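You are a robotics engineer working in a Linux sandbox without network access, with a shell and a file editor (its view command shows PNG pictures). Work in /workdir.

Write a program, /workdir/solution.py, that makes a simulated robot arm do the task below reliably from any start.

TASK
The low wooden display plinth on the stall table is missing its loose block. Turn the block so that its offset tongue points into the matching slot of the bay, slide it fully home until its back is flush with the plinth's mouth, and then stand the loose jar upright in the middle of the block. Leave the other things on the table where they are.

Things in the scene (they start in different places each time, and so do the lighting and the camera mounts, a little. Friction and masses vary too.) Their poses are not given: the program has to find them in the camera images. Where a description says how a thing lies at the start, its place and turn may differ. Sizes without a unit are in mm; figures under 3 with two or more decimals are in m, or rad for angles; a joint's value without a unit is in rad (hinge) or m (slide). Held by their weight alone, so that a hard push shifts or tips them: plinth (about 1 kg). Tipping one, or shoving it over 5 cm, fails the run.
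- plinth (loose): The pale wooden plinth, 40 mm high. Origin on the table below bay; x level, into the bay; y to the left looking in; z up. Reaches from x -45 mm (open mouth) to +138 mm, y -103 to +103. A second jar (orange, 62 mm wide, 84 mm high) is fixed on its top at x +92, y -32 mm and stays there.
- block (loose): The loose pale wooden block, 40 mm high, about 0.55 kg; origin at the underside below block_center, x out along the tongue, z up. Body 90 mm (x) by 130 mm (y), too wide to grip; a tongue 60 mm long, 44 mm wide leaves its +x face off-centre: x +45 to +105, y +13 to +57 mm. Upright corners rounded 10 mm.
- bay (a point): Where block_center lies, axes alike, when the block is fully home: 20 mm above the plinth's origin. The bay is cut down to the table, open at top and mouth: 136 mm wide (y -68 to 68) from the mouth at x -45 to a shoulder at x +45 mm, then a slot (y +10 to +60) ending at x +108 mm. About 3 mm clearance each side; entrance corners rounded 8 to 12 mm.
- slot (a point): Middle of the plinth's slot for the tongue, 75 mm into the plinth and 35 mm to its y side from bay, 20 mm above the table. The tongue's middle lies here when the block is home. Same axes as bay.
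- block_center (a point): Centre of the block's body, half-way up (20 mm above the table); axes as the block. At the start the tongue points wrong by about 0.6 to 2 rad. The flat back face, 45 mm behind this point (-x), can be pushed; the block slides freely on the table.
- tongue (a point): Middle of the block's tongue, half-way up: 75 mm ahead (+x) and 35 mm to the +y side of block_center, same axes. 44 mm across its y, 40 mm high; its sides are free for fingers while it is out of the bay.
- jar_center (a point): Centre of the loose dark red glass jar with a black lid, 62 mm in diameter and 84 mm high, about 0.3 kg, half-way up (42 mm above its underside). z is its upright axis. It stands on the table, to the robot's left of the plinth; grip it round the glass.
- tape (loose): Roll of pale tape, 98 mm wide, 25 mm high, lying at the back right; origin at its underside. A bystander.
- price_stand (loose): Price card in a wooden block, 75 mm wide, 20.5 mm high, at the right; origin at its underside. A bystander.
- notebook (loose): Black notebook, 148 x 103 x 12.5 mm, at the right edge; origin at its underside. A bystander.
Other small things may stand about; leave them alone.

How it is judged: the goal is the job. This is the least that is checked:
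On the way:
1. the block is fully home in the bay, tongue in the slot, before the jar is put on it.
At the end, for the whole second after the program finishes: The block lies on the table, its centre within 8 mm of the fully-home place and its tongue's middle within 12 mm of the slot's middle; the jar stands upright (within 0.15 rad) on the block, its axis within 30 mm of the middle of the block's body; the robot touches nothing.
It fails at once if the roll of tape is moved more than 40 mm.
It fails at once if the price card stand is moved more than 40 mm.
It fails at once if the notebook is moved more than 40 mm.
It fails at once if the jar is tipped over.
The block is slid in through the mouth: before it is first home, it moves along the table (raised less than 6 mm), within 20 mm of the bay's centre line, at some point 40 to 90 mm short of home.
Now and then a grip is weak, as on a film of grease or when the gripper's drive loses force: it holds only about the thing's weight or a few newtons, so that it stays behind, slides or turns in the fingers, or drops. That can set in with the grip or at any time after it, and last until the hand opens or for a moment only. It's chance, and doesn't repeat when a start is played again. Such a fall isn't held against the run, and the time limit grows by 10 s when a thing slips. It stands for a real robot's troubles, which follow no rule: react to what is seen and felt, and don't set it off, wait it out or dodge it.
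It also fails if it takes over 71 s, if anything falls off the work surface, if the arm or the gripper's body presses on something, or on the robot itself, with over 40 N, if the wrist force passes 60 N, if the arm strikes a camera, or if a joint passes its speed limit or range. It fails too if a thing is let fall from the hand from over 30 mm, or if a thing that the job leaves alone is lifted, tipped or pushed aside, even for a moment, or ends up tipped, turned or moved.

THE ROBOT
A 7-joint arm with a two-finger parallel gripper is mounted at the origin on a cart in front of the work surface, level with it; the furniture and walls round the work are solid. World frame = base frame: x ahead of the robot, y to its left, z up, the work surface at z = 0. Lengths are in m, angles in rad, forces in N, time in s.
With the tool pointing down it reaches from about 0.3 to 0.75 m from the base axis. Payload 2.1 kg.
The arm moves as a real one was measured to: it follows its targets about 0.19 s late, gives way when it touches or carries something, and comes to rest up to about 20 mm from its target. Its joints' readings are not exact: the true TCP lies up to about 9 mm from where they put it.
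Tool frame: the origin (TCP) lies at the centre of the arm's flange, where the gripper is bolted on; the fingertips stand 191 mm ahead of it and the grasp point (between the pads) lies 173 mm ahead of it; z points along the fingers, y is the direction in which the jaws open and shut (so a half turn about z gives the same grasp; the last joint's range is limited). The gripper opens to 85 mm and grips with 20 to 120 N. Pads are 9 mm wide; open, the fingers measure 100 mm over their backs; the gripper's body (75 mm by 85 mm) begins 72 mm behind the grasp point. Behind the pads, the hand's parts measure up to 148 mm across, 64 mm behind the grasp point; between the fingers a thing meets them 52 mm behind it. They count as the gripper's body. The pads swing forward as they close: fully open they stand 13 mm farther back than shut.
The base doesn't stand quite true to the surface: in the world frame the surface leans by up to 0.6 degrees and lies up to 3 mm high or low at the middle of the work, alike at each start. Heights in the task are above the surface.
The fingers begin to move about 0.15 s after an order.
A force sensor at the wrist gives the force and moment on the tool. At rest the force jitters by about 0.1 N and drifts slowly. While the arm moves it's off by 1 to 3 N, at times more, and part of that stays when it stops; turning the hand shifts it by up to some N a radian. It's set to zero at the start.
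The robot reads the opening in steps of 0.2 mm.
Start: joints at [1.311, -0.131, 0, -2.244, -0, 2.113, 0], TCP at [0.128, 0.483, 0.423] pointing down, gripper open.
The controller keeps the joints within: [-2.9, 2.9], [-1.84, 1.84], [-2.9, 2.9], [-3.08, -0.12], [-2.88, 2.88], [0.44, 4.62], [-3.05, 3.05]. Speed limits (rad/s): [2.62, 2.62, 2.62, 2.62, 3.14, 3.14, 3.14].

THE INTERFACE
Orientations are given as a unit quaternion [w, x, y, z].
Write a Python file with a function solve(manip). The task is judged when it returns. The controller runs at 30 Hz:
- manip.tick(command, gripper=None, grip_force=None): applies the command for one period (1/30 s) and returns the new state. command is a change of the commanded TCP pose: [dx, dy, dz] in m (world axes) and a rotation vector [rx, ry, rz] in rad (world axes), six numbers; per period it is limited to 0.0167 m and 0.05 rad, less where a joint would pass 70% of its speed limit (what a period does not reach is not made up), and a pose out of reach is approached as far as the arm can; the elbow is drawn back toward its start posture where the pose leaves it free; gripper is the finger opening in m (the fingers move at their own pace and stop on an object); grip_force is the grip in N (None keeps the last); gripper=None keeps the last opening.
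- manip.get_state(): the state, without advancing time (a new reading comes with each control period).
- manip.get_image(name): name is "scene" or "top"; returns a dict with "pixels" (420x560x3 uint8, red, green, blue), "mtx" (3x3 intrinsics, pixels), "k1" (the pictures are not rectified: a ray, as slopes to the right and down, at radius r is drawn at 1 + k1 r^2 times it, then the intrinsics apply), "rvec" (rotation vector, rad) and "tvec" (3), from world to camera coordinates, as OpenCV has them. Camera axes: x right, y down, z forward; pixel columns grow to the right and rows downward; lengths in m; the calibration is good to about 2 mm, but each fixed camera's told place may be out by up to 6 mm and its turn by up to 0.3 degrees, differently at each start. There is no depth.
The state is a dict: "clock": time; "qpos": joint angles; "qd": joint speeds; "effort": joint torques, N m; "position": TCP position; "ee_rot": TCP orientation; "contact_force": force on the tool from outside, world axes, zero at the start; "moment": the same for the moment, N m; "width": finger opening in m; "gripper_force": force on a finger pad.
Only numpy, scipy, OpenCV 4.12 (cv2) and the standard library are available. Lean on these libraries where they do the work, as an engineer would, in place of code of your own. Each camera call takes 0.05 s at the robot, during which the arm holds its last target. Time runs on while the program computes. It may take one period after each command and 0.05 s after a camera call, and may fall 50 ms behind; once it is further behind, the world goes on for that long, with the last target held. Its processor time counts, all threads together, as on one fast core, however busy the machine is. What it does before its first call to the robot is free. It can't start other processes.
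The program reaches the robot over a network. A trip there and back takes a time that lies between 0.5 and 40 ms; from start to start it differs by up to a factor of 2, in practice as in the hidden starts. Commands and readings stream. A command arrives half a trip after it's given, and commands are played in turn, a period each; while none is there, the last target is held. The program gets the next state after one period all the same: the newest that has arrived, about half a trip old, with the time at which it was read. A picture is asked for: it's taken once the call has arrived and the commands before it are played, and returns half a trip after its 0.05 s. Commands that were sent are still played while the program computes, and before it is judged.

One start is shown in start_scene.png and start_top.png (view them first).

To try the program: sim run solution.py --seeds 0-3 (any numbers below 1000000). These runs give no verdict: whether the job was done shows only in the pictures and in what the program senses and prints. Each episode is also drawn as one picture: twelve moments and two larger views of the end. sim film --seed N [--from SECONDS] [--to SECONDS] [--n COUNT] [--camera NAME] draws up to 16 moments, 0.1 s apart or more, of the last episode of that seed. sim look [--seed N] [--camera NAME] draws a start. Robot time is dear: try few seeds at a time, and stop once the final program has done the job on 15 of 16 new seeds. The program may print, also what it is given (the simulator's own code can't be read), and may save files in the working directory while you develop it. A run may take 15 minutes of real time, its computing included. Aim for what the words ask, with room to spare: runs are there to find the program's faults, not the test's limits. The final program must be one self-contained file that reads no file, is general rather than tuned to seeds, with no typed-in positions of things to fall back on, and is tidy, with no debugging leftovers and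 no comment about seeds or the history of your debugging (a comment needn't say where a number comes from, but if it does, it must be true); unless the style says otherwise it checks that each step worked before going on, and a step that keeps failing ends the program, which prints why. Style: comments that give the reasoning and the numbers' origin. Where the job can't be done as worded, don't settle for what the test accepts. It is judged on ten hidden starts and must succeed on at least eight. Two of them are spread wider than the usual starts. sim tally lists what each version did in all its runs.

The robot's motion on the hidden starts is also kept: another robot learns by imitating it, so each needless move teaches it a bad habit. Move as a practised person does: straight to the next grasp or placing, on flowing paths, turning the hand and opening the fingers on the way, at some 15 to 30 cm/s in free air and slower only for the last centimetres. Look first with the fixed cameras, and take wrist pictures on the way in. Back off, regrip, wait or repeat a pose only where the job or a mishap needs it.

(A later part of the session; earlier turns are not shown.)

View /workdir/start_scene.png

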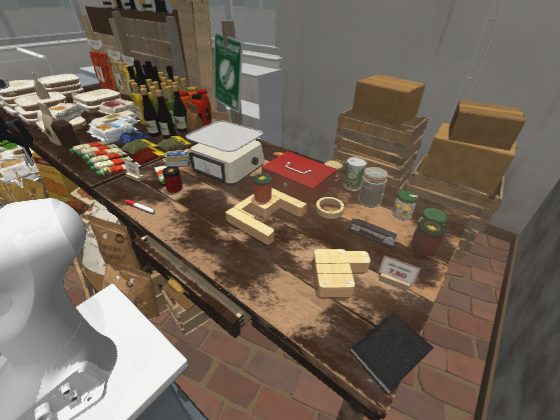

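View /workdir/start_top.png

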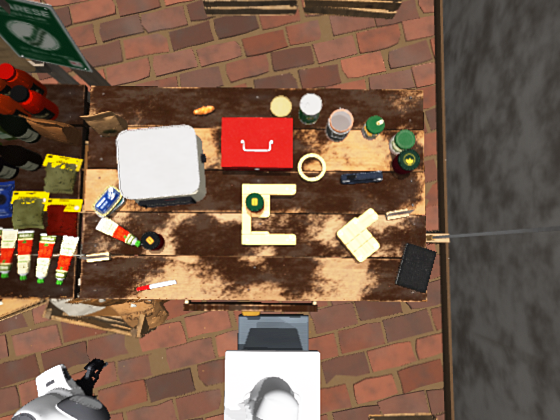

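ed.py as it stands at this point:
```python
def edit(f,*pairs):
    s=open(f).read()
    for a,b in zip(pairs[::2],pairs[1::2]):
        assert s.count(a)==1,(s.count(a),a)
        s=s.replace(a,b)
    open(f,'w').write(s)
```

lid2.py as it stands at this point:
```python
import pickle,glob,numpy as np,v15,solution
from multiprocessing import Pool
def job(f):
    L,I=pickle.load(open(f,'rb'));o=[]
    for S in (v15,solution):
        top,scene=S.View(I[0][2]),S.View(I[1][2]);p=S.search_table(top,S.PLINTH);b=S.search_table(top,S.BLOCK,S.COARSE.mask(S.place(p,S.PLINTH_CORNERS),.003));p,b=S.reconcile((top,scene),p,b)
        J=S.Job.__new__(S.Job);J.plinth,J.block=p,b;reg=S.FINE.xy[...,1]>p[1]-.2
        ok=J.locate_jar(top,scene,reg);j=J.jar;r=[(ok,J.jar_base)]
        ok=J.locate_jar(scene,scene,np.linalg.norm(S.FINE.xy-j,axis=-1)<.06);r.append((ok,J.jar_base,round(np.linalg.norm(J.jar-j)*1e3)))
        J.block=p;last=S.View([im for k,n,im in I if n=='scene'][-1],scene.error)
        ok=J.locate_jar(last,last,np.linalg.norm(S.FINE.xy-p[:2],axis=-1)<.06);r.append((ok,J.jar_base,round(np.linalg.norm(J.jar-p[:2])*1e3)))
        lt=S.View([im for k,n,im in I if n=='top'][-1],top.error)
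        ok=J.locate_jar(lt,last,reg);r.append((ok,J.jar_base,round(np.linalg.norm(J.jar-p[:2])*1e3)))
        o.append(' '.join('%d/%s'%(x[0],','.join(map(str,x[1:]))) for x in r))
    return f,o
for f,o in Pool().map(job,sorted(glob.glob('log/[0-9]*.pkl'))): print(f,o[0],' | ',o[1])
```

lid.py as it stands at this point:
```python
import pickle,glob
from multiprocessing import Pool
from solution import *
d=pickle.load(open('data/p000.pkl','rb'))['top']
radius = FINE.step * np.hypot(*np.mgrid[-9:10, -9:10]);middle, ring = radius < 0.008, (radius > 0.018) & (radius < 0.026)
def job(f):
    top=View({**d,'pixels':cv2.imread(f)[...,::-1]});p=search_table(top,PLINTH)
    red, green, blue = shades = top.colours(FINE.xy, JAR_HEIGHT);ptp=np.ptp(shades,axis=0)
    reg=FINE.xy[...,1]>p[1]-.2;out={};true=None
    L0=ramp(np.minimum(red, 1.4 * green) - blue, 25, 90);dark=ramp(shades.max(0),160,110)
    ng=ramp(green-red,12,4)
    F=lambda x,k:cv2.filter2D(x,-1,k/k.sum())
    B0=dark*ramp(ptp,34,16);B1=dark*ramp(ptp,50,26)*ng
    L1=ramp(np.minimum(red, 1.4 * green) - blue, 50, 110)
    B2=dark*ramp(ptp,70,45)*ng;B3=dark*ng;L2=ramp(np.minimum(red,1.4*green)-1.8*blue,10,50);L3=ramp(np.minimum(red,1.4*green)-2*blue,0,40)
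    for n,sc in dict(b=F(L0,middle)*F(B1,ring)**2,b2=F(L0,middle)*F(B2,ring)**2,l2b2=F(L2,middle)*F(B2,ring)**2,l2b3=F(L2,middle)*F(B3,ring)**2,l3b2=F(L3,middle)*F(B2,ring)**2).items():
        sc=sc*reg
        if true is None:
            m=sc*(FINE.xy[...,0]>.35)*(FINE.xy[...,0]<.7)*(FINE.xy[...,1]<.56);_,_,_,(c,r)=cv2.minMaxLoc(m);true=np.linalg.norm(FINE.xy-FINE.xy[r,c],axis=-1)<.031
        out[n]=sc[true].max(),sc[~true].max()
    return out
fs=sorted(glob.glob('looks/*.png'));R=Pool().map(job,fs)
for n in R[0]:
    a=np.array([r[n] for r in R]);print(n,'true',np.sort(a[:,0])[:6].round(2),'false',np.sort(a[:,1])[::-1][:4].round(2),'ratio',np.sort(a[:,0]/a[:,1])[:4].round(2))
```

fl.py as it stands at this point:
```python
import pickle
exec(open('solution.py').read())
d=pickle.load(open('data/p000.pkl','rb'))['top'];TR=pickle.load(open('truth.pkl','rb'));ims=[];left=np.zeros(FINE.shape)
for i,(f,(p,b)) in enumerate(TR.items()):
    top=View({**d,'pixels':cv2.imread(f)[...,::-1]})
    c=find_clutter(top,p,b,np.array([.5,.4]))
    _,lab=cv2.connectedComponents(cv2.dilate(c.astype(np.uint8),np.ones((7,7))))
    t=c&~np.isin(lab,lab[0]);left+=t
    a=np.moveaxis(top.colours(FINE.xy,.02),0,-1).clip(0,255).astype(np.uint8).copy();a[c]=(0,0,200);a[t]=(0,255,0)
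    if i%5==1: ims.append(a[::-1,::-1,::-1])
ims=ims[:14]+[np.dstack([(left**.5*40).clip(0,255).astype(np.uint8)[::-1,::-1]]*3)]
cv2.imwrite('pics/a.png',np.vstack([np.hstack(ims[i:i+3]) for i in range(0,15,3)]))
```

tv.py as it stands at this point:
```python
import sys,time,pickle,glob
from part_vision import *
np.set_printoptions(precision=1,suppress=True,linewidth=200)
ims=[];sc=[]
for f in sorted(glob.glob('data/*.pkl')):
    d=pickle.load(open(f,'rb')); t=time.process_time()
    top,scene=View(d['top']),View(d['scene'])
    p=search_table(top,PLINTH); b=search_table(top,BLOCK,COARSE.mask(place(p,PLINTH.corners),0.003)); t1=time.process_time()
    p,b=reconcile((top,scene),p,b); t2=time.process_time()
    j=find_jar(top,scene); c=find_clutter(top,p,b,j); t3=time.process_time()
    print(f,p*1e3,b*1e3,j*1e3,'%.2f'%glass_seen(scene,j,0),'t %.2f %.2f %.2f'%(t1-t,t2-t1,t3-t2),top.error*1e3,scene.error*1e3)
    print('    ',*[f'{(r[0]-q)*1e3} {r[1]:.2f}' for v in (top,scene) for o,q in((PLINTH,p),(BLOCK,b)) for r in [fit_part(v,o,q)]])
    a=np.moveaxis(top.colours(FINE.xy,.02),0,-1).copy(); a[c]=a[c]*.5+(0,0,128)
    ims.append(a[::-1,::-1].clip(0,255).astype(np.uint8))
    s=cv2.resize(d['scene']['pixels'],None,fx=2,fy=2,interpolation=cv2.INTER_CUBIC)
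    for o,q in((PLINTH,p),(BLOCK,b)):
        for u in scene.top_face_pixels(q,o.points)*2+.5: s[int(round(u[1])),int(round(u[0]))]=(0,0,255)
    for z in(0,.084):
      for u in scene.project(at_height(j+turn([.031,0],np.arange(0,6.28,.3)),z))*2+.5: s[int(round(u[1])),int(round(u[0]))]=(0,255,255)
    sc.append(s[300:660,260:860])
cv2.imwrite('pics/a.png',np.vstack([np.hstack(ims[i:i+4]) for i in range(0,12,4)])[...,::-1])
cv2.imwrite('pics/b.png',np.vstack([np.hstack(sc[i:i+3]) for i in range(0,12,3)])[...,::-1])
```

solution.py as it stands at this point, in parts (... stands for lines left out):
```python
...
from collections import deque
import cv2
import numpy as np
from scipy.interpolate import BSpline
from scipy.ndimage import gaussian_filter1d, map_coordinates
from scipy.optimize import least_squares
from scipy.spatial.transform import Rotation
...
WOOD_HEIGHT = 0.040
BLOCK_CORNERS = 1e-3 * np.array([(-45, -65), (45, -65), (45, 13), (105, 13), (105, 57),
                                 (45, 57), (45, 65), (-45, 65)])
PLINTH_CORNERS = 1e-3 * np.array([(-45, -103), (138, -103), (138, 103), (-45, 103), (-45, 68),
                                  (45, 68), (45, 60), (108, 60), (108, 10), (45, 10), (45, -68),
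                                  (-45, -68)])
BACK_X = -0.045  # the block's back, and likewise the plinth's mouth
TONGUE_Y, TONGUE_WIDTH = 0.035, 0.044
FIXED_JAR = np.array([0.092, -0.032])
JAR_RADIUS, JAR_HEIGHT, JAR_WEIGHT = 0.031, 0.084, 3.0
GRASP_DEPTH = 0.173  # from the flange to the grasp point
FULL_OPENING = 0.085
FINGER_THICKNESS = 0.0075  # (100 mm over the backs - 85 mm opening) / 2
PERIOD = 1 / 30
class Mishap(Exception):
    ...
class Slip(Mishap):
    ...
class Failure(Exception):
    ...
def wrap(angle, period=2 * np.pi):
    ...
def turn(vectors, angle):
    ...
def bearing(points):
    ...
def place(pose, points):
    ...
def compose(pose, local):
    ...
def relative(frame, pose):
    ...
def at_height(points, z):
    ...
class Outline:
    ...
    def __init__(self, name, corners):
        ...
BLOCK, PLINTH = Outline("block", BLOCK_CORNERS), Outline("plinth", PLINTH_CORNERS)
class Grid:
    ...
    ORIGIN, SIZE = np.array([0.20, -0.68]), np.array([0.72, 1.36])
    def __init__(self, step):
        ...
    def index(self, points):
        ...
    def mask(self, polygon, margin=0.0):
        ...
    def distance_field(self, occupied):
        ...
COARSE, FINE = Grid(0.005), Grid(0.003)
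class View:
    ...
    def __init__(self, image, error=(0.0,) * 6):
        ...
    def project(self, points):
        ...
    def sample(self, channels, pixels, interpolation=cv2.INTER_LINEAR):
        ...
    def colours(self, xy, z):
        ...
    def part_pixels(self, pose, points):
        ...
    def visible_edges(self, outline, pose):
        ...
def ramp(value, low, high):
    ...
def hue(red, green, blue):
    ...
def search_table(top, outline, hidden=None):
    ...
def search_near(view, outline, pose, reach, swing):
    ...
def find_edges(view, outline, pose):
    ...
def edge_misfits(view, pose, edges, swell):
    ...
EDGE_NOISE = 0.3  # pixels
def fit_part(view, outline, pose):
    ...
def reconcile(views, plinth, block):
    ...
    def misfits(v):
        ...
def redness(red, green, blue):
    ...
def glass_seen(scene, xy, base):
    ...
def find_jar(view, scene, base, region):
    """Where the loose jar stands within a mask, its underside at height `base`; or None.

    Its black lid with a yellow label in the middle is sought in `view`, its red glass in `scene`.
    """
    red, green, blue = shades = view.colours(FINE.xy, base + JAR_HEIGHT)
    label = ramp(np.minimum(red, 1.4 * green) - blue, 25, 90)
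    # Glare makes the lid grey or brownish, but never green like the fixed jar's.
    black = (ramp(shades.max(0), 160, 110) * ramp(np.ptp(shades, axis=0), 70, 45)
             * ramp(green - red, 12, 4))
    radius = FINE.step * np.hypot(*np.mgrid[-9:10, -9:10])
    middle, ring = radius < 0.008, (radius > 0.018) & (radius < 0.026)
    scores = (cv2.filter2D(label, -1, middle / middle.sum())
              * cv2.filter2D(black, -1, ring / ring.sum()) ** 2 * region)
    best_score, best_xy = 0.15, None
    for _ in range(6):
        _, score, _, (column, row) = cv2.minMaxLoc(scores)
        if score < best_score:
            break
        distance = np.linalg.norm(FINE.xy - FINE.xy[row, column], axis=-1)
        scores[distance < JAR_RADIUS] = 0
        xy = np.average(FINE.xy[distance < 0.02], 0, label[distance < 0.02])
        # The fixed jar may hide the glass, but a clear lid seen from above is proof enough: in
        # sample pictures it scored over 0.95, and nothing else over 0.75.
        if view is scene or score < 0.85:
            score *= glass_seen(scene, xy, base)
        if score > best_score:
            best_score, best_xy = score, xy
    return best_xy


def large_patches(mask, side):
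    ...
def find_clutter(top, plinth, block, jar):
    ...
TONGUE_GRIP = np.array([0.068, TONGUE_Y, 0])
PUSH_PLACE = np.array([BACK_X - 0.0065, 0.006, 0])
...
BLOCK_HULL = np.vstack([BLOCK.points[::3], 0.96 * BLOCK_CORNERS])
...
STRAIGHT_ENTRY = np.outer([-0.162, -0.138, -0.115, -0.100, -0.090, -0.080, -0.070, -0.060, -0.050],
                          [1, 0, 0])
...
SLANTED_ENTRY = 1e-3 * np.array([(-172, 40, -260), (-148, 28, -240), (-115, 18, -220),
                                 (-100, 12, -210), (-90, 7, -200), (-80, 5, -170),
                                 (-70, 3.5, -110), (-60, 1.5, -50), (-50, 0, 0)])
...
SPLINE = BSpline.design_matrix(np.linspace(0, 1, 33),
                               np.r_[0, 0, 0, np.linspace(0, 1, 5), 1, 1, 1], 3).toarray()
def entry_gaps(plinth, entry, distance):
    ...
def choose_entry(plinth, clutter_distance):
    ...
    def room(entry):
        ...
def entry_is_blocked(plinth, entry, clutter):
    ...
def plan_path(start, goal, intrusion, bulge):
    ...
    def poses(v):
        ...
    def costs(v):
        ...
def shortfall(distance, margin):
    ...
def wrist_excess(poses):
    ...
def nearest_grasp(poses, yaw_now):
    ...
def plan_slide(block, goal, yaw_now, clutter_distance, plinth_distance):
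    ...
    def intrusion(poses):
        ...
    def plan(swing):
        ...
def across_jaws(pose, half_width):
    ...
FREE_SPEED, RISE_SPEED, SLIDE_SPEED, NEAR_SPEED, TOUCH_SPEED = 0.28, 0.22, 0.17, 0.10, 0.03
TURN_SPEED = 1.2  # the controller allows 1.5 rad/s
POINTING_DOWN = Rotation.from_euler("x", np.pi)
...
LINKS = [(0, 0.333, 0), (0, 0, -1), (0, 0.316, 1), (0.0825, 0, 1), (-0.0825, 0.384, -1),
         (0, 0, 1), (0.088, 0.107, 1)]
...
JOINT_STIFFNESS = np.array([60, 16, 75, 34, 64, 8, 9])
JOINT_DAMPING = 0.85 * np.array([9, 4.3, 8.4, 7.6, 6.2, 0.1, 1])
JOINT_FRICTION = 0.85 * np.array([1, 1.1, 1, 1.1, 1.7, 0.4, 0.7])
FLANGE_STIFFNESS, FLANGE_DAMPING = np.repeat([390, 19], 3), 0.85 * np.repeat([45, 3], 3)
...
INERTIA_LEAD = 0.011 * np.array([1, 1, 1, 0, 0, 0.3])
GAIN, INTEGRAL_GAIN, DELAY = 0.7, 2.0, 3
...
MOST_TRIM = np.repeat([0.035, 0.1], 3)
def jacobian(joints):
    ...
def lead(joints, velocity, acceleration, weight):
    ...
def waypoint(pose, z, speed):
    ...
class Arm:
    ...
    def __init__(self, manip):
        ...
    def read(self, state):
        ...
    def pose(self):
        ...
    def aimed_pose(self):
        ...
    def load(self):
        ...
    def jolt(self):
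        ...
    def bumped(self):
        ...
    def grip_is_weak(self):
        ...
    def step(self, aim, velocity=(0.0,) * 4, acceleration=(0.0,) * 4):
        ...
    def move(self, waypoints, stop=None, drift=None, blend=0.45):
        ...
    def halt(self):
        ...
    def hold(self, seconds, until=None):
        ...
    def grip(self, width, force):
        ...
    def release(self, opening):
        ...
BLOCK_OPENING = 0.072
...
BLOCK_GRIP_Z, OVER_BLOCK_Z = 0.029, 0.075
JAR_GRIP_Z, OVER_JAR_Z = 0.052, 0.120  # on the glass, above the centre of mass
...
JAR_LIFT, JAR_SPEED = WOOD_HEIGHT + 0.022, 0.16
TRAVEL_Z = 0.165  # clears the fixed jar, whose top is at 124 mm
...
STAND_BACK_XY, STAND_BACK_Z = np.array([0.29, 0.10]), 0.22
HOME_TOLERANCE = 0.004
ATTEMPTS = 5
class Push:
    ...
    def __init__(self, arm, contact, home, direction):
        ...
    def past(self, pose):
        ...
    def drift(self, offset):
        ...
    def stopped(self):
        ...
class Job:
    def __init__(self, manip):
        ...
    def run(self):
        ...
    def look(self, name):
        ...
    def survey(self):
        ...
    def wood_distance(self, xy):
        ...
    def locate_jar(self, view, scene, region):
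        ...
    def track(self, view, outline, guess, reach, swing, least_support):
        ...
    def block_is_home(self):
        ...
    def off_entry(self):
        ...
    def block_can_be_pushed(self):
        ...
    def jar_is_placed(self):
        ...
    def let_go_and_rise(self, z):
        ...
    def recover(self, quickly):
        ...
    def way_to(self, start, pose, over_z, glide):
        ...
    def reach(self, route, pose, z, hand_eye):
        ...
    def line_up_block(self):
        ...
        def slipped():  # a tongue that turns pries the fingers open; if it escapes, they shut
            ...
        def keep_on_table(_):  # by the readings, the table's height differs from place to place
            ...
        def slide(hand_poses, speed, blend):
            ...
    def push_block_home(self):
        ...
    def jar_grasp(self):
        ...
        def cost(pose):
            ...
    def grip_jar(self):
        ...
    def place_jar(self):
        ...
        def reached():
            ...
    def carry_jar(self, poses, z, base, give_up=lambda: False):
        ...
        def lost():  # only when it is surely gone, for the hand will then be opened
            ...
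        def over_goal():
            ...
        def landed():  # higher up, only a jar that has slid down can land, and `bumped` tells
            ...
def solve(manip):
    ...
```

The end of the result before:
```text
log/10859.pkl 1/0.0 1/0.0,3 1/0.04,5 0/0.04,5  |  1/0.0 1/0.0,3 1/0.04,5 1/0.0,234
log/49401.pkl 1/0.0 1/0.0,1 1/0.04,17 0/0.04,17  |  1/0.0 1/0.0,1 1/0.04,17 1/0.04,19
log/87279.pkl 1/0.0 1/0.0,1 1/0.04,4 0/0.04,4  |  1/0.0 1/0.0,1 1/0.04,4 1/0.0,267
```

```bash
cd /workdir && python3 - <<'E'
import pickle
from solution import *
for tag in ('10859','87279'):
  L,I=pickle.load(open(f'log/{tag}.pkl','rb'));top,scene=View(I[0][2]),View(I[1][2]);p=search_table(top,PLINTH);b=search_table(top,BLOCK,COARSE.mask(place(p,PLINTH_CORNERS),.003));p,b=reconcile((top,scene),p,b)
  last=View([im for k,n,im in I if n=='scene'][-1],scene.error);lt=View([im for k,n,im in I if n=='top'][-1],top.error);reg=FINE.xy[...,1]>p[1]-.2
  x=find_jar(lt,last,0,reg);print(tag,[(k,n) for k,n,im in I],len(L),find_jar(top,scene,0,reg),x,glass_seen(last,x,0),lt.project(np.r_[x,.084][None]))
  cv2.imwrite(f'pics/{tag}.png',np.hstack([v.rgb[100:330,80:400,::-1] for v in (lt,last)]).astype(np.uint8))
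cv2.imwrite('pics/a.png',cv2.resize(np.vstack([cv2.imread(f'pics/{t}.png') for t in ('10859','87279')]),None,fx=2,fy=2))
E
```

View /workdir/pics/a.png

```text
10859 [(0, 'top'), (0, 'scene'), (202, 'scene'), (223, 'scene'), (235, 'scene'), (247, 'scene'), (457, 'top'), (599, 'scene'), (599, 'scene')] 599 [0.45510468 0.39765115] [0.46477907 0.25834732] 0.0 [[195.87585375 261.07842053]]
87279 [(0, 'top'), (0, 'scene'), (199, 'scene'), (310, 'scene'), (330, 'scene'), (533, 'top'), (668, 'scene'), (668, 'scene')] 668 [0.5441054  0.33151253] [0.46441279 0.25941531] 0.0 [[193.64498462 264.53846274]]
```

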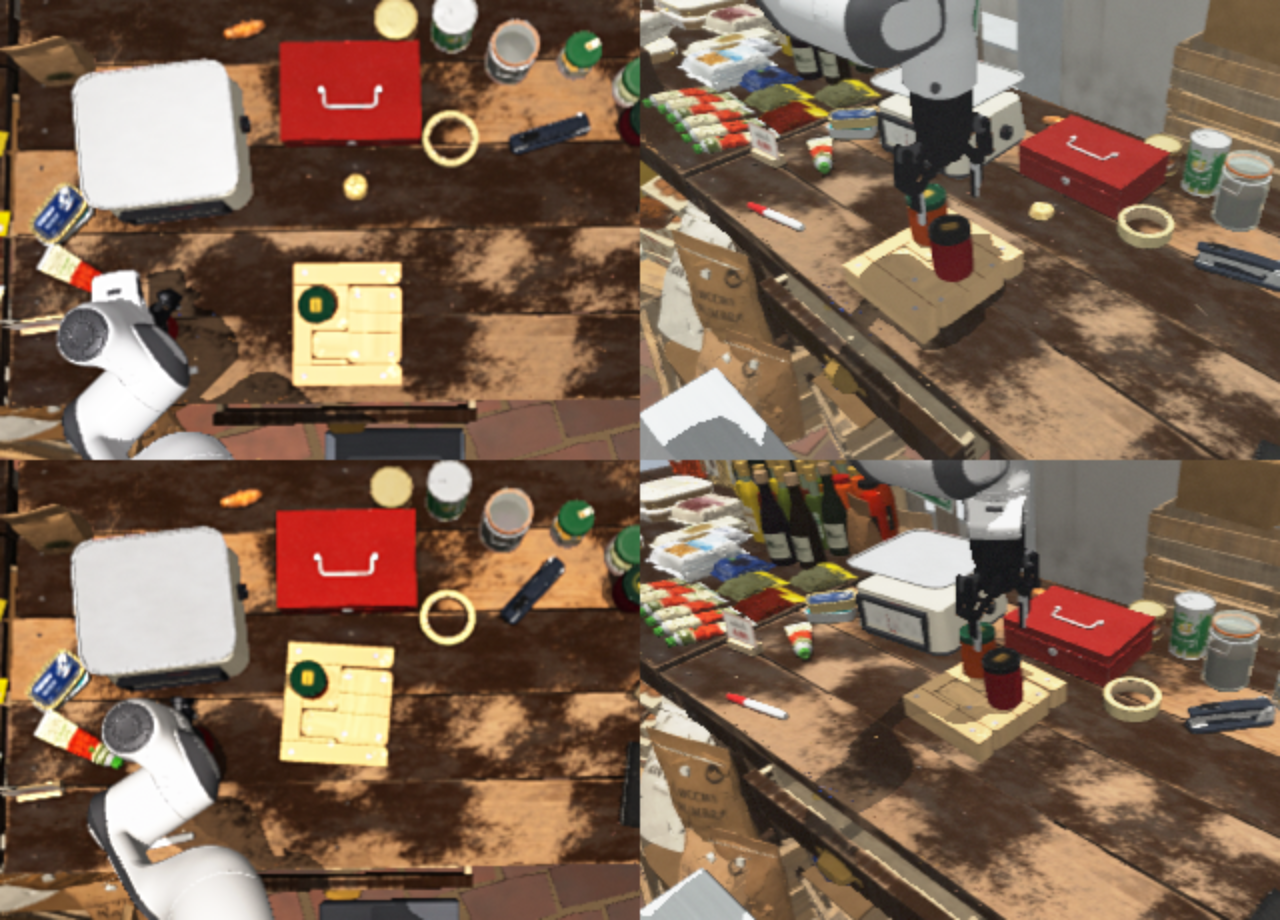

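```bash
cd /workdir && python3 - <<'E'
s=open('lid.py').read()
s=s.replace("B2=dark*ramp(ptp,70,45)*ng;B3=dark*ng","B2=dark*ramp(ptp,60,35)*ng;B3=dark*ramp(ptp,64,28)*ng").replace("l2b2=F(L2,middle)*F(B2,ring)**2,l2b3=F(L2,middle)*F(B3,ring)**2,l3b2=F(L3,middle)*F(B2,ring)**2","b3=F(L0,middle)*F(B3,ring)**2,l1b3=F(L1,middle)*F(B3,ring)**2")
s+='''
for tag in ('10859','87279','49401'):
  L,I=pickle.load(open(f'log/{tag}.pkl','rb'));lt=View([im for k,n,im in I if n=='top'][-1])
  red, green, blue = shades = lt.colours(FINE.xy, JAR_HEIGHT+.04*(tag=='49401'));F=lambda x,k:cv2.filter2D(x,-1,k/k.sum())
  print(tag,[round(float((F(ramp(np.minimum(red, 1.4 * green) - blue, 25, 90),middle)*F(ramp(shades.max(0),160,110)*ramp(green-red,12,4)*ramp(np.ptp(shades,axis=0),*r),ring)**2)[50:170,230:].max()),2) for r in ((50,26),(60,35),(64,28),(70,45))])
'''
open('lid.py','w').write(s)
E
python3 lid.py
```

```text
b true [0.84 0.87 0.94 0.96 0.97 1.  ] false [0.52 0.5  0.5  0.49] ratio [1.94 1.99 2.02 2.03]
b2 true [0.96 0.97 1.   1.   1.   1.  ] false [0.62 0.61 0.6  0.59] ratio [1.61 1.65 1.66 1.69]
b3 true [0.96 0.96 0.97 0.97 0.99 1.  ] false [0.59 0.56 0.54 0.54] ratio [1.7  1.78 1.85 1.85]
l1b3 true [0.81 0.91 0.94 0.95 0.96 0.96] false [0.51 0.46 0.46 0.45] ratio [1.96 2.16 2.19 2.2 ]
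10859 [0.32, 0.67, 0.54, 0.88]
87279 [0.5, 0.74, 0.66, 0.9]
49401 [0.29, 0.52, 0.39, 0.99]
```

```bash
cd /workdir && python3 - <<'E'
from ed import edit
edit('part_vision.py','ramp(np.ptp(shades, axis=0), 70, 45)','ramp(np.ptp(shades, axis=0), 64, 28)','sample pictures it scored over 0.95, and nothing else over 0.75.','sample pictures of starts it scored over 0.95, and nothing else over 0.6.','score < 0.85:','score < 0.8:')
E
cat part_vision.py part_rest.py > solution.py; awk 'length>100' solution.py; python3 lid2.py | awk '{a=$2$3$4$5;b=$7$8$9$10; if(a!=b)print}'; diff v13.py solution.py | grep '^[>]' ; sim run solution.py --seeds 600-605 | grep -v drawn; sim tally | tail -1
```

```text
log/49401.pkl 1/0.0 1/0.0,1 1/0.04,17 0/0.04,17  |  1/0.0 1/0.0,1 1/0.04,17 1/0.04,18
>     """0 for red, 1 for yellow, whatever the brightness and the white glare.
>     In sample pictures: loose jar up to 0.13, fixed jar 0.25, table 0.35 to 0.55, wood mostly
>     over 0.7, but down to 0.55 in a warm shadow.
>     wood = ramp(hue(red, green, blue), 0.45, 0.66) * ramp(green, 70, 120) * ramp(red - blue, 10, 25)
>     wood = np.maximum(wood, ramp(green, 245, 252))  # in strong light it is clipped to white
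>         # Only bands just inside and outside the outline count, since any solid patch of wood
>         # would fill the middle of either shape.
>         inner = shape - cv2.erode(shape, np.ones((7, 7), np.uint8))
>         outer = cv2.dilate(shape, np.ones((5, 5), np.uint8)) - shape
>         scores = cv2.matchTemplate(wood, inner / inner.sum() - outer / outer.sum(), cv2.TM_CCORR)
>     # Glare makes the lid grey or brownish, but never green like the fixed jar's.
>     black = (ramp(shades.max(0), 160, 110) * ramp(np.ptp(shades, axis=0), 64, 28)
>              * ramp(green - red, 12, 4))
>               * cv2.filter2D(black, -1, ring / ring.sum()) ** 2 * region)
>         # sample pictures of starts it scored over 0.95, and nothing else over 0.6.
>         if view is scene or score < 0.8:
>     sample &= (saturation > 0.3) & (tint > 0.25) & (tint < 0.7)  # neither grey, red nor yellow
> def entry_gaps(plinth, entry, distance):
>     """The block's distance from other things at each pose of its way in."""
>     return distance(place(plinth, place(entry[:, None], BLOCK_HULL))).min(1)
> 
> 
>         gaps = entry_gaps(plinth, entry, clutter_distance)
>     return max(np.linspace(STRAIGHT_ENTRY, SLANTED_ENTRY, 6), key=room)
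> 
> 
> def entry_is_blocked(plinth, entry, clutter):
>     """True if the block would have to shove something out of its way."""
>     # The floor counts as clutter too, but overhanging it a little does no harm.  It is the part
>     # that, with its joints bridged, reaches the raster's near border.
>     _, patches = cv2.connectedComponents(cv2.dilate(clutter.astype(np.uint8), np.ones((7, 7))))
>     things = clutter & ~np.isin(patches, patches[0])
>     # An overlap of up to 8 mm, about two pixels, may be no more than blur or a glint.
>     return entry_gaps(plinth, entry, FINE.distance_field(things)).min() < -0.008
> def wrist_excess(poses):
>     """How far hand poses take the last joint past 2.7 rad (it stops at 3.05).
> 
>     With the tool pointing down, that joint's angle is the hand's bearing less its yaw.
>     """
>     return shortfall(2.7, np.abs(bearing(poses) - poses[..., 2])).max()
> 
> 
> def nearest_grasp(poses, yaw_now):
>     """Add to a run of hand poses the half turns that need least turning and suit the wrist."""
>     return min((poses + (0, 0, k * np.pi) for k in range(-4, 5)),
>                key=lambda option: abs(option[0, 2] - yaw_now) + 100 * wrist_excess(option))
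> 
> 
> def plan_slide(block, goal, yaw_now, clutter_distance, plinth_distance):
>     """The hand's poses as it draws the block to the goal, by the better way round."""
>     def plan(swing):
>         poses, cost = plan_path(block, np.r_[goal[:2], block[2] + swing], intrusion,
>                                 turn([-0.02, 0], goal[2]))
>         hand = nearest_grasp(np.array([compose(pose, TONGUE_GRIP) for pose in poses]), yaw_now)
>         # So weighted, running the wrist to its stop costs several times as much as a usual path.
>         return hand, cost + 0.1 * wrist_excess(hand) ** 2
> 
>     return min((plan(swing) for swing in (short_way, long_way) if abs(swing) < 4.2),
>                key=lambda option: option[1])[0]
> # The trim has room to make up for commands that the controller cuts short near a joint's limit,
> # but is bounded, so that it cannot wind up without end against something in the way.
> MOST_TRIM = np.repeat([0.035, 0.1], 3)
>         if entry_is_blocked(self.plinth, self.entry, self.clutter):
>             raise Failure("something lies before the bay's mouth, and the block would shove it")
>             self.clutter = find_clutter(top, self.plinth, self.block, self.jar)
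>             self.clutter_distance = FINE.distance_field(self.clutter)
>         hand = plan_slide(self.block, line_up, arm.aim[3], self.clutter_distance,
>                           self.plinth_distance)
seed 600: ran (23.68 s, 0.22 s of it while the program computed)
  peaks (forces smoothed over 0.04 s; joint_speed as a share of its limit): {'wrist_N': 8.93, 'joint_speed': 0.39}
  printed:
    Done: the block is home and the jar stands on it.
seed 601: ran (21.19 s, 0.19 s of it while the program computed)
  peaks (forces smoothed over 0.04 s; joint_speed as a share of its limit): {'wrist_N': 9.25, 'joint_speed': 0.46}
  printed:
    Done: the block is home and the jar stands on it.
seed 602: ran (20.49 s, 0.38 s of it while the program computed)
  peaks (forces smoothed over 0.04 s; joint_speed as a share of its limit): {'wrist_N': 9.92, 'joint_speed': 0.45}
  printed:
    Done: the block is home and the jar stands on it.
seed 603: ran (23.22 s, 0.14 s of it while the program computed)
  peaks (forces smoothed over 0.04 s; joint_speed as a share of its limit): {'wrist_N': 9.84, 'joint_speed': 0.29}
  printed:
    Done: the block is home and the jar stands on it.
seed 604: ran (21.42 s, 0.3 s of it while the program computed)
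  peaks (forces smoothed over 0.04 s; joint_speed as a share of its limit): {'wrist_N': 8.63, 'joint_speed': 0.34}
  printed:
    Done: the block is home and the jar stands on it.
seed 605: ran (19.68 s, 0.29 s of it while the program computed)
  peaks (forces smoothed over 0.04 s; joint_speed as a share of its limit): {'wrist_N': 10.78, 'joint_speed': 0.36}
  printed:
    Done: the block is home and the jar stands on it.
6 run
version 16, solution.py as it stands: 6 runs, on seeds 600-605; peak wrist force 11 N, highest fall 0 mm, largest shift of a thing to be left alone 0 mm
```

```bash
cd /workdir && sim run solution.py --seeds 606-610 | grep -v drawn; sim tally | tail -1
```

```text
seed 606: ran (21.27 s, 0.13 s of it while the program computed)
  peaks (forces smoothed over 0.04 s; joint_speed as a share of its limit): {'wrist_N': 8.23, 'joint_speed': 0.36}
  printed:
    Done: the block is home and the jar stands on it.
seed 607: ran (19.62 s, 0.17 s of it while the program computed)
  peaks (forces smoothed over 0.04 s; joint_speed as a share of its limit): {'wrist_N': 9.11, 'joint_speed': 0.36}
  printed:
    Done: the block is home and the jar stands on it.
seed 608: ran (22.07 s, 0.16 s of it while the program computed)
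  peaks (forces smoothed over 0.04 s; joint_speed as a share of its limit): {'wrist_N': 9.2, 'joint_speed': 0.39}
  printed:
    Done: the block is home and the jar stands on it.
seed 609: ran (20.58 s, 0.12 s of it while the program computed)
  peaks (forces smoothed over 0.04 s; joint_speed as a share of its limit): {'wrist_N': 9.65, 'joint_speed': 0.32}
  printed:
    Done: the block is home and the jar stands on it.
seed 610: ran (23.49 s, 0.24 s of it while the program computed)
  peaks (forces smoothed over 0.04 s; joint_speed as a share of its limit): {'wrist_N': 9.26, 'joint_speed': 0.33}
  printed:
    Done: the block is home and the jar stands on it.
5 run
version 16, solution.py as it stands: 11 runs, on seeds 600-610; peak wrist force 11 N, highest fall 0 mm, largest shift of a thing to be left alone 0 mm
```

```bash
cd /workdir && sim run solution.py --seeds 611-615 | grep -v drawn; sim tally | tail -4
python3 - <<'E'
import cv2,glob,numpy as np
T=[]
for s in range(600,616):
    f=glob.glob(f'pics/film_*_{s}.png')
    im=cv2.imread(f[-1])[830:1000,765:965] if f else np.zeros((170,200,3),np.uint8)
    im=cv2.resize(im,None,fx=2,fy=2,interpolation=cv2.INTER_CUBIC);cv2.putText(im,str(s),(5,22),0,.8,(0,255,255),2);T.append(im)
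cv2.imwrite('pics/a.png',np.vstack([np.hstack(T[i:i+4]) for i in range(0,16,4)]))
E
```

View /workdir/pics/a.png

```text
seed 611: ran (21.06 s, 0.24 s of it while the program computed)
  peaks (forces smoothed over 0.04 s; joint_speed as a share of its limit): {'wrist_N': 9.86, 'joint_speed': 0.31}
  printed:
    Done: the block is home and the jar stands on it.
seed 612: ran (21.68 s, 0.25 s of it while the program computed)
  peaks (forces smoothed over 0.04 s; joint_speed as a share of its limit): {'wrist_N': 8.97, 'joint_speed': 0.36}
  printed:
    Done: the block is home and the jar stands on it.
seed 613: ran (20.08 s, 0.23 s of it while the program computed)
  peaks (forces smoothed over 0.04 s; joint_speed as a share of its limit): {'wrist_N': 8.68, 'joint_speed': 0.35}
  printed:
    Done: the block is home and the jar stands on it.
seed 614: ran (23.38 s, 0.24 s of it while the program computed)
  peaks (forces smoothed over 0.04 s; joint_speed as a share of its limit): {'wrist_N': 9.02, 'joint_speed': 0.34}
  printed:
    Done: the block is home and the jar stands on it.
seed 615: ran (1.68 s, 0.21 s of it while the program computed)
  peaks (forces smoothed over 0.04 s; joint_speed as a share of its limit): {'wrist_N': 0.04, 'joint_speed': 0.0}
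  printed:
    Stopped: something lies before the bay's mouth, and the block would shove it.
5 run
version 13, solution.py: 16 runs, on seeds 200-215; peak wrist force 11 N, highest fall 0 mm, largest shift of a thing to be left alone 33 mm
version 14, dev.py: 1 runs, on seeds 212; peak wrist force 10 N, highest fall 0 mm, largest shift of a thing to be left alone 33 mm
version 15, solution.py: 16 runs, on seeds 300-315; peak wrist force 11 N, highest fall 0 mm, largest shift of a thing to be left alone 0 mm
version 16, solution.py as it stands: 16 runs, on seeds 600-615; peak wrist force 11 N, highest fall 0 mm, largest shift of a thing to be left alone 0 mm
```

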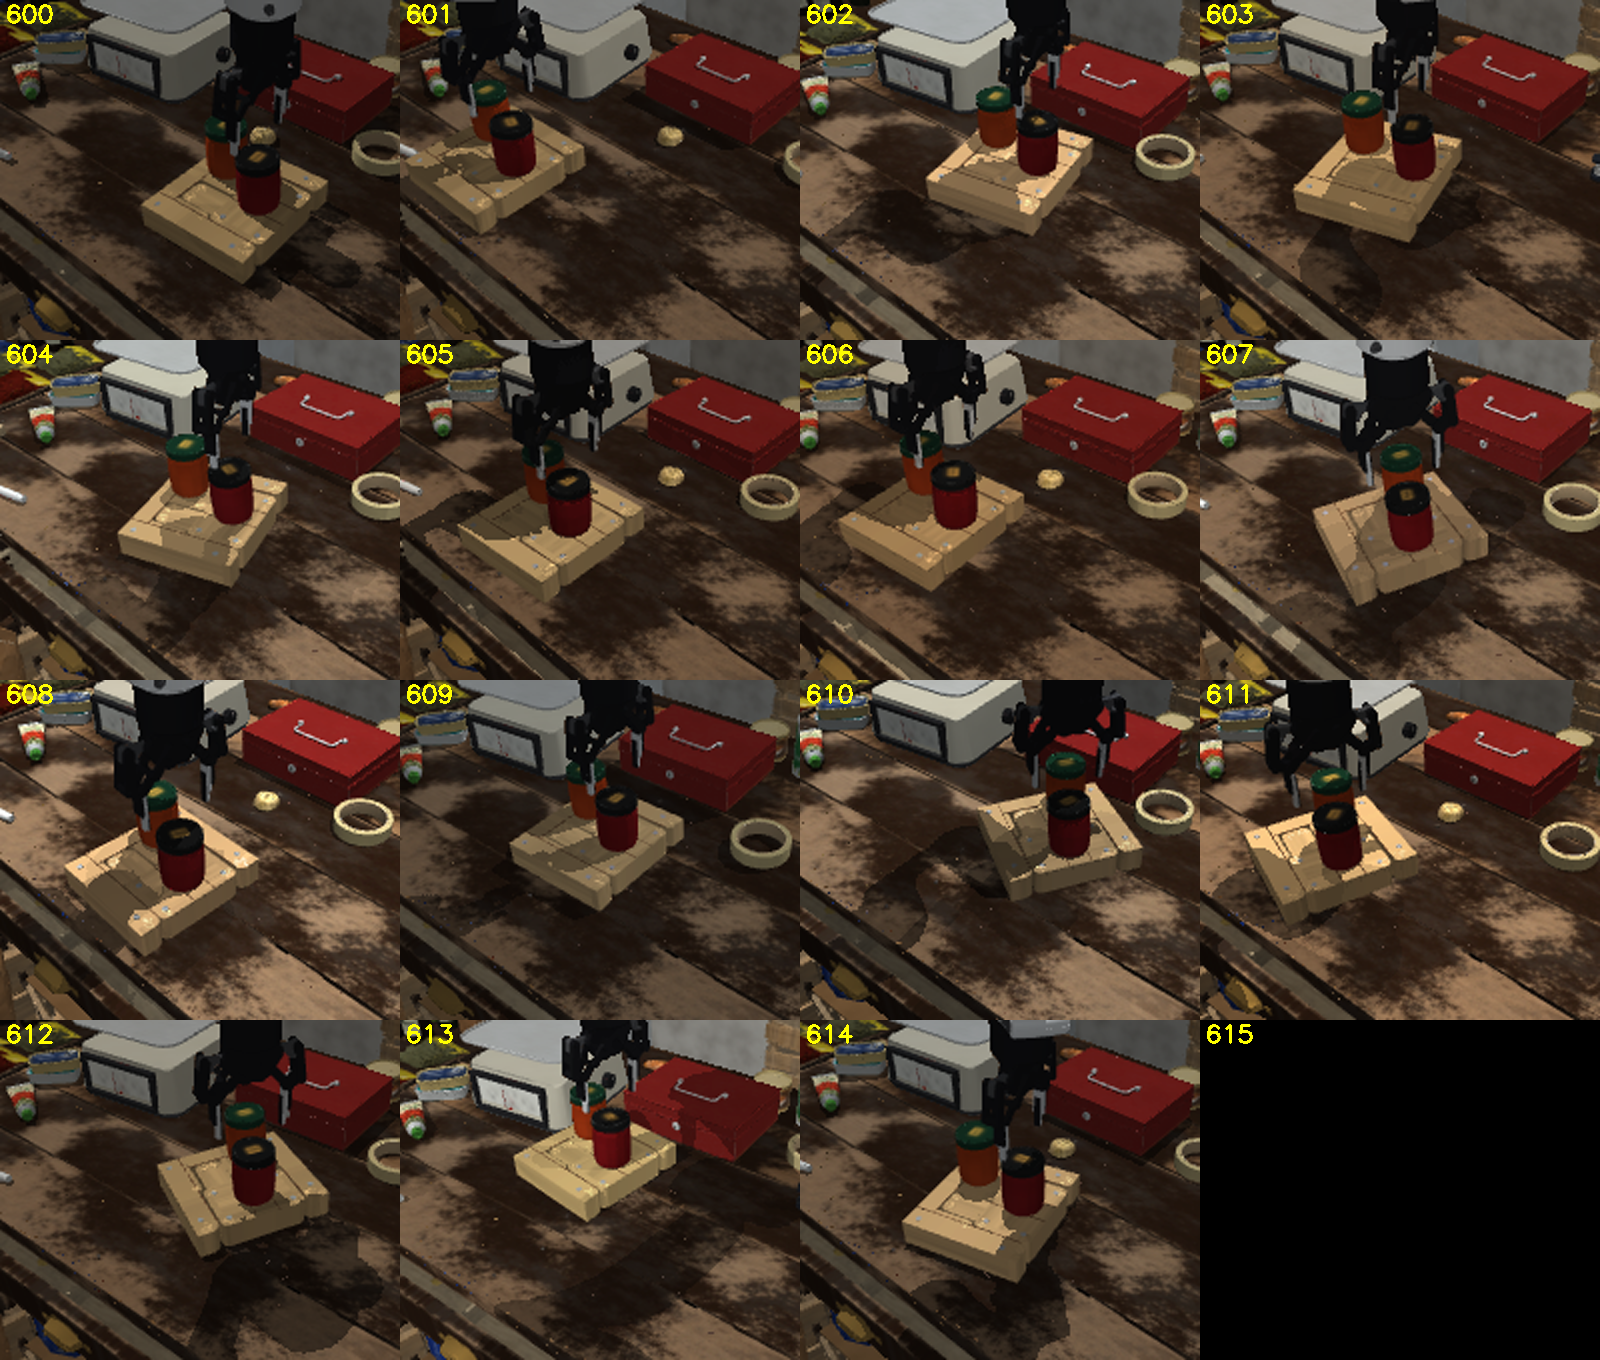

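```bash
cd /workdir && cp $(sim look --seed 615 --camera top | sed 's/picture: //') looks/615.png
python3 - <<'E'
import pickle,glob
exec(open('solution.py').read())
d=pickle.load(open('data/p000.pkl','rb'))['top']
top=View({**d,'pixels':cv2.imread('looks/615.png')[...,::-1]})
p=search_table(top,PLINTH); b=search_table(top,BLOCK,COARSE.mask(place(p,PLINTH.corners),0.003))
(p,s1),(b,s2)=[fit_part(top,o,search_near(top,o,q,.012,.08)) for o,q in((PLINTH,p),(BLOCK,b))]
c=find_clutter(top,p,b,np.array([.5,.4]));cd=FINE.distance_field(c);e=choose_entry(p,cd);print(p,b,s1,s2,e[0],(entry_gaps(p,e,cd)*1e3).round())
a0=np.moveaxis(top.colours(FINE.xy,.02),0,-1).clip(0,255).astype(np.uint8).copy();a=a0.copy();a[c]=a[c]*.5+(0,0,128)
for q in e[[0,4]]: cv2.polylines(a,[FINE.index(place(p,place(q,BLOCK_CORNERS)))[:,::-1].astype(np.int32)],True,(0,255,0))
cv2.imwrite('pics/b.png',cv2.resize(np.hstack([x[30:230,90:350][::-1,::-1] for x in (a0,a)]),None,fx=3,fy=3)[...,::-1])
E
```

View /workdir/pics/b.png

```text
[0.61189254 0.0041297  1.49966622] [ 0.40193043 -0.11148328  0.94097343] 0.9657142857142857 1.0 [-0.162  0.    -0.   ] [-29.  -7.  17.  32.  42.  52.  62.  72.  82.]
```

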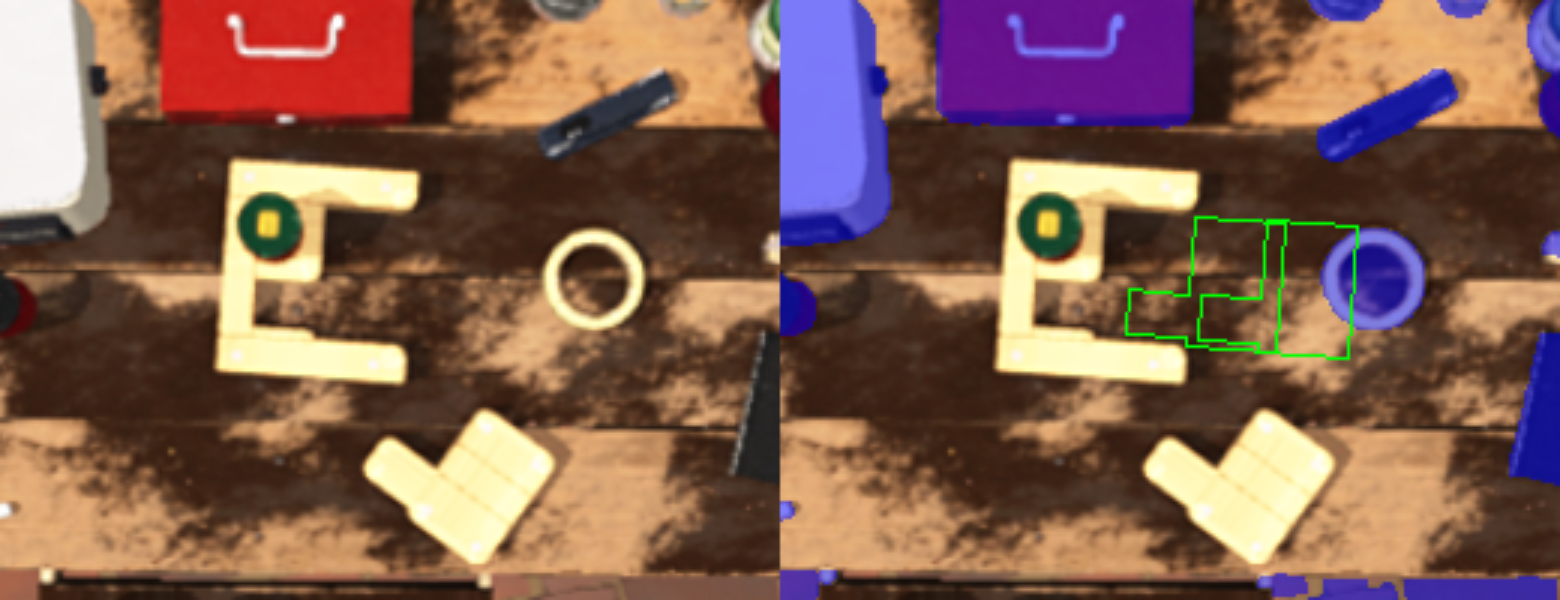

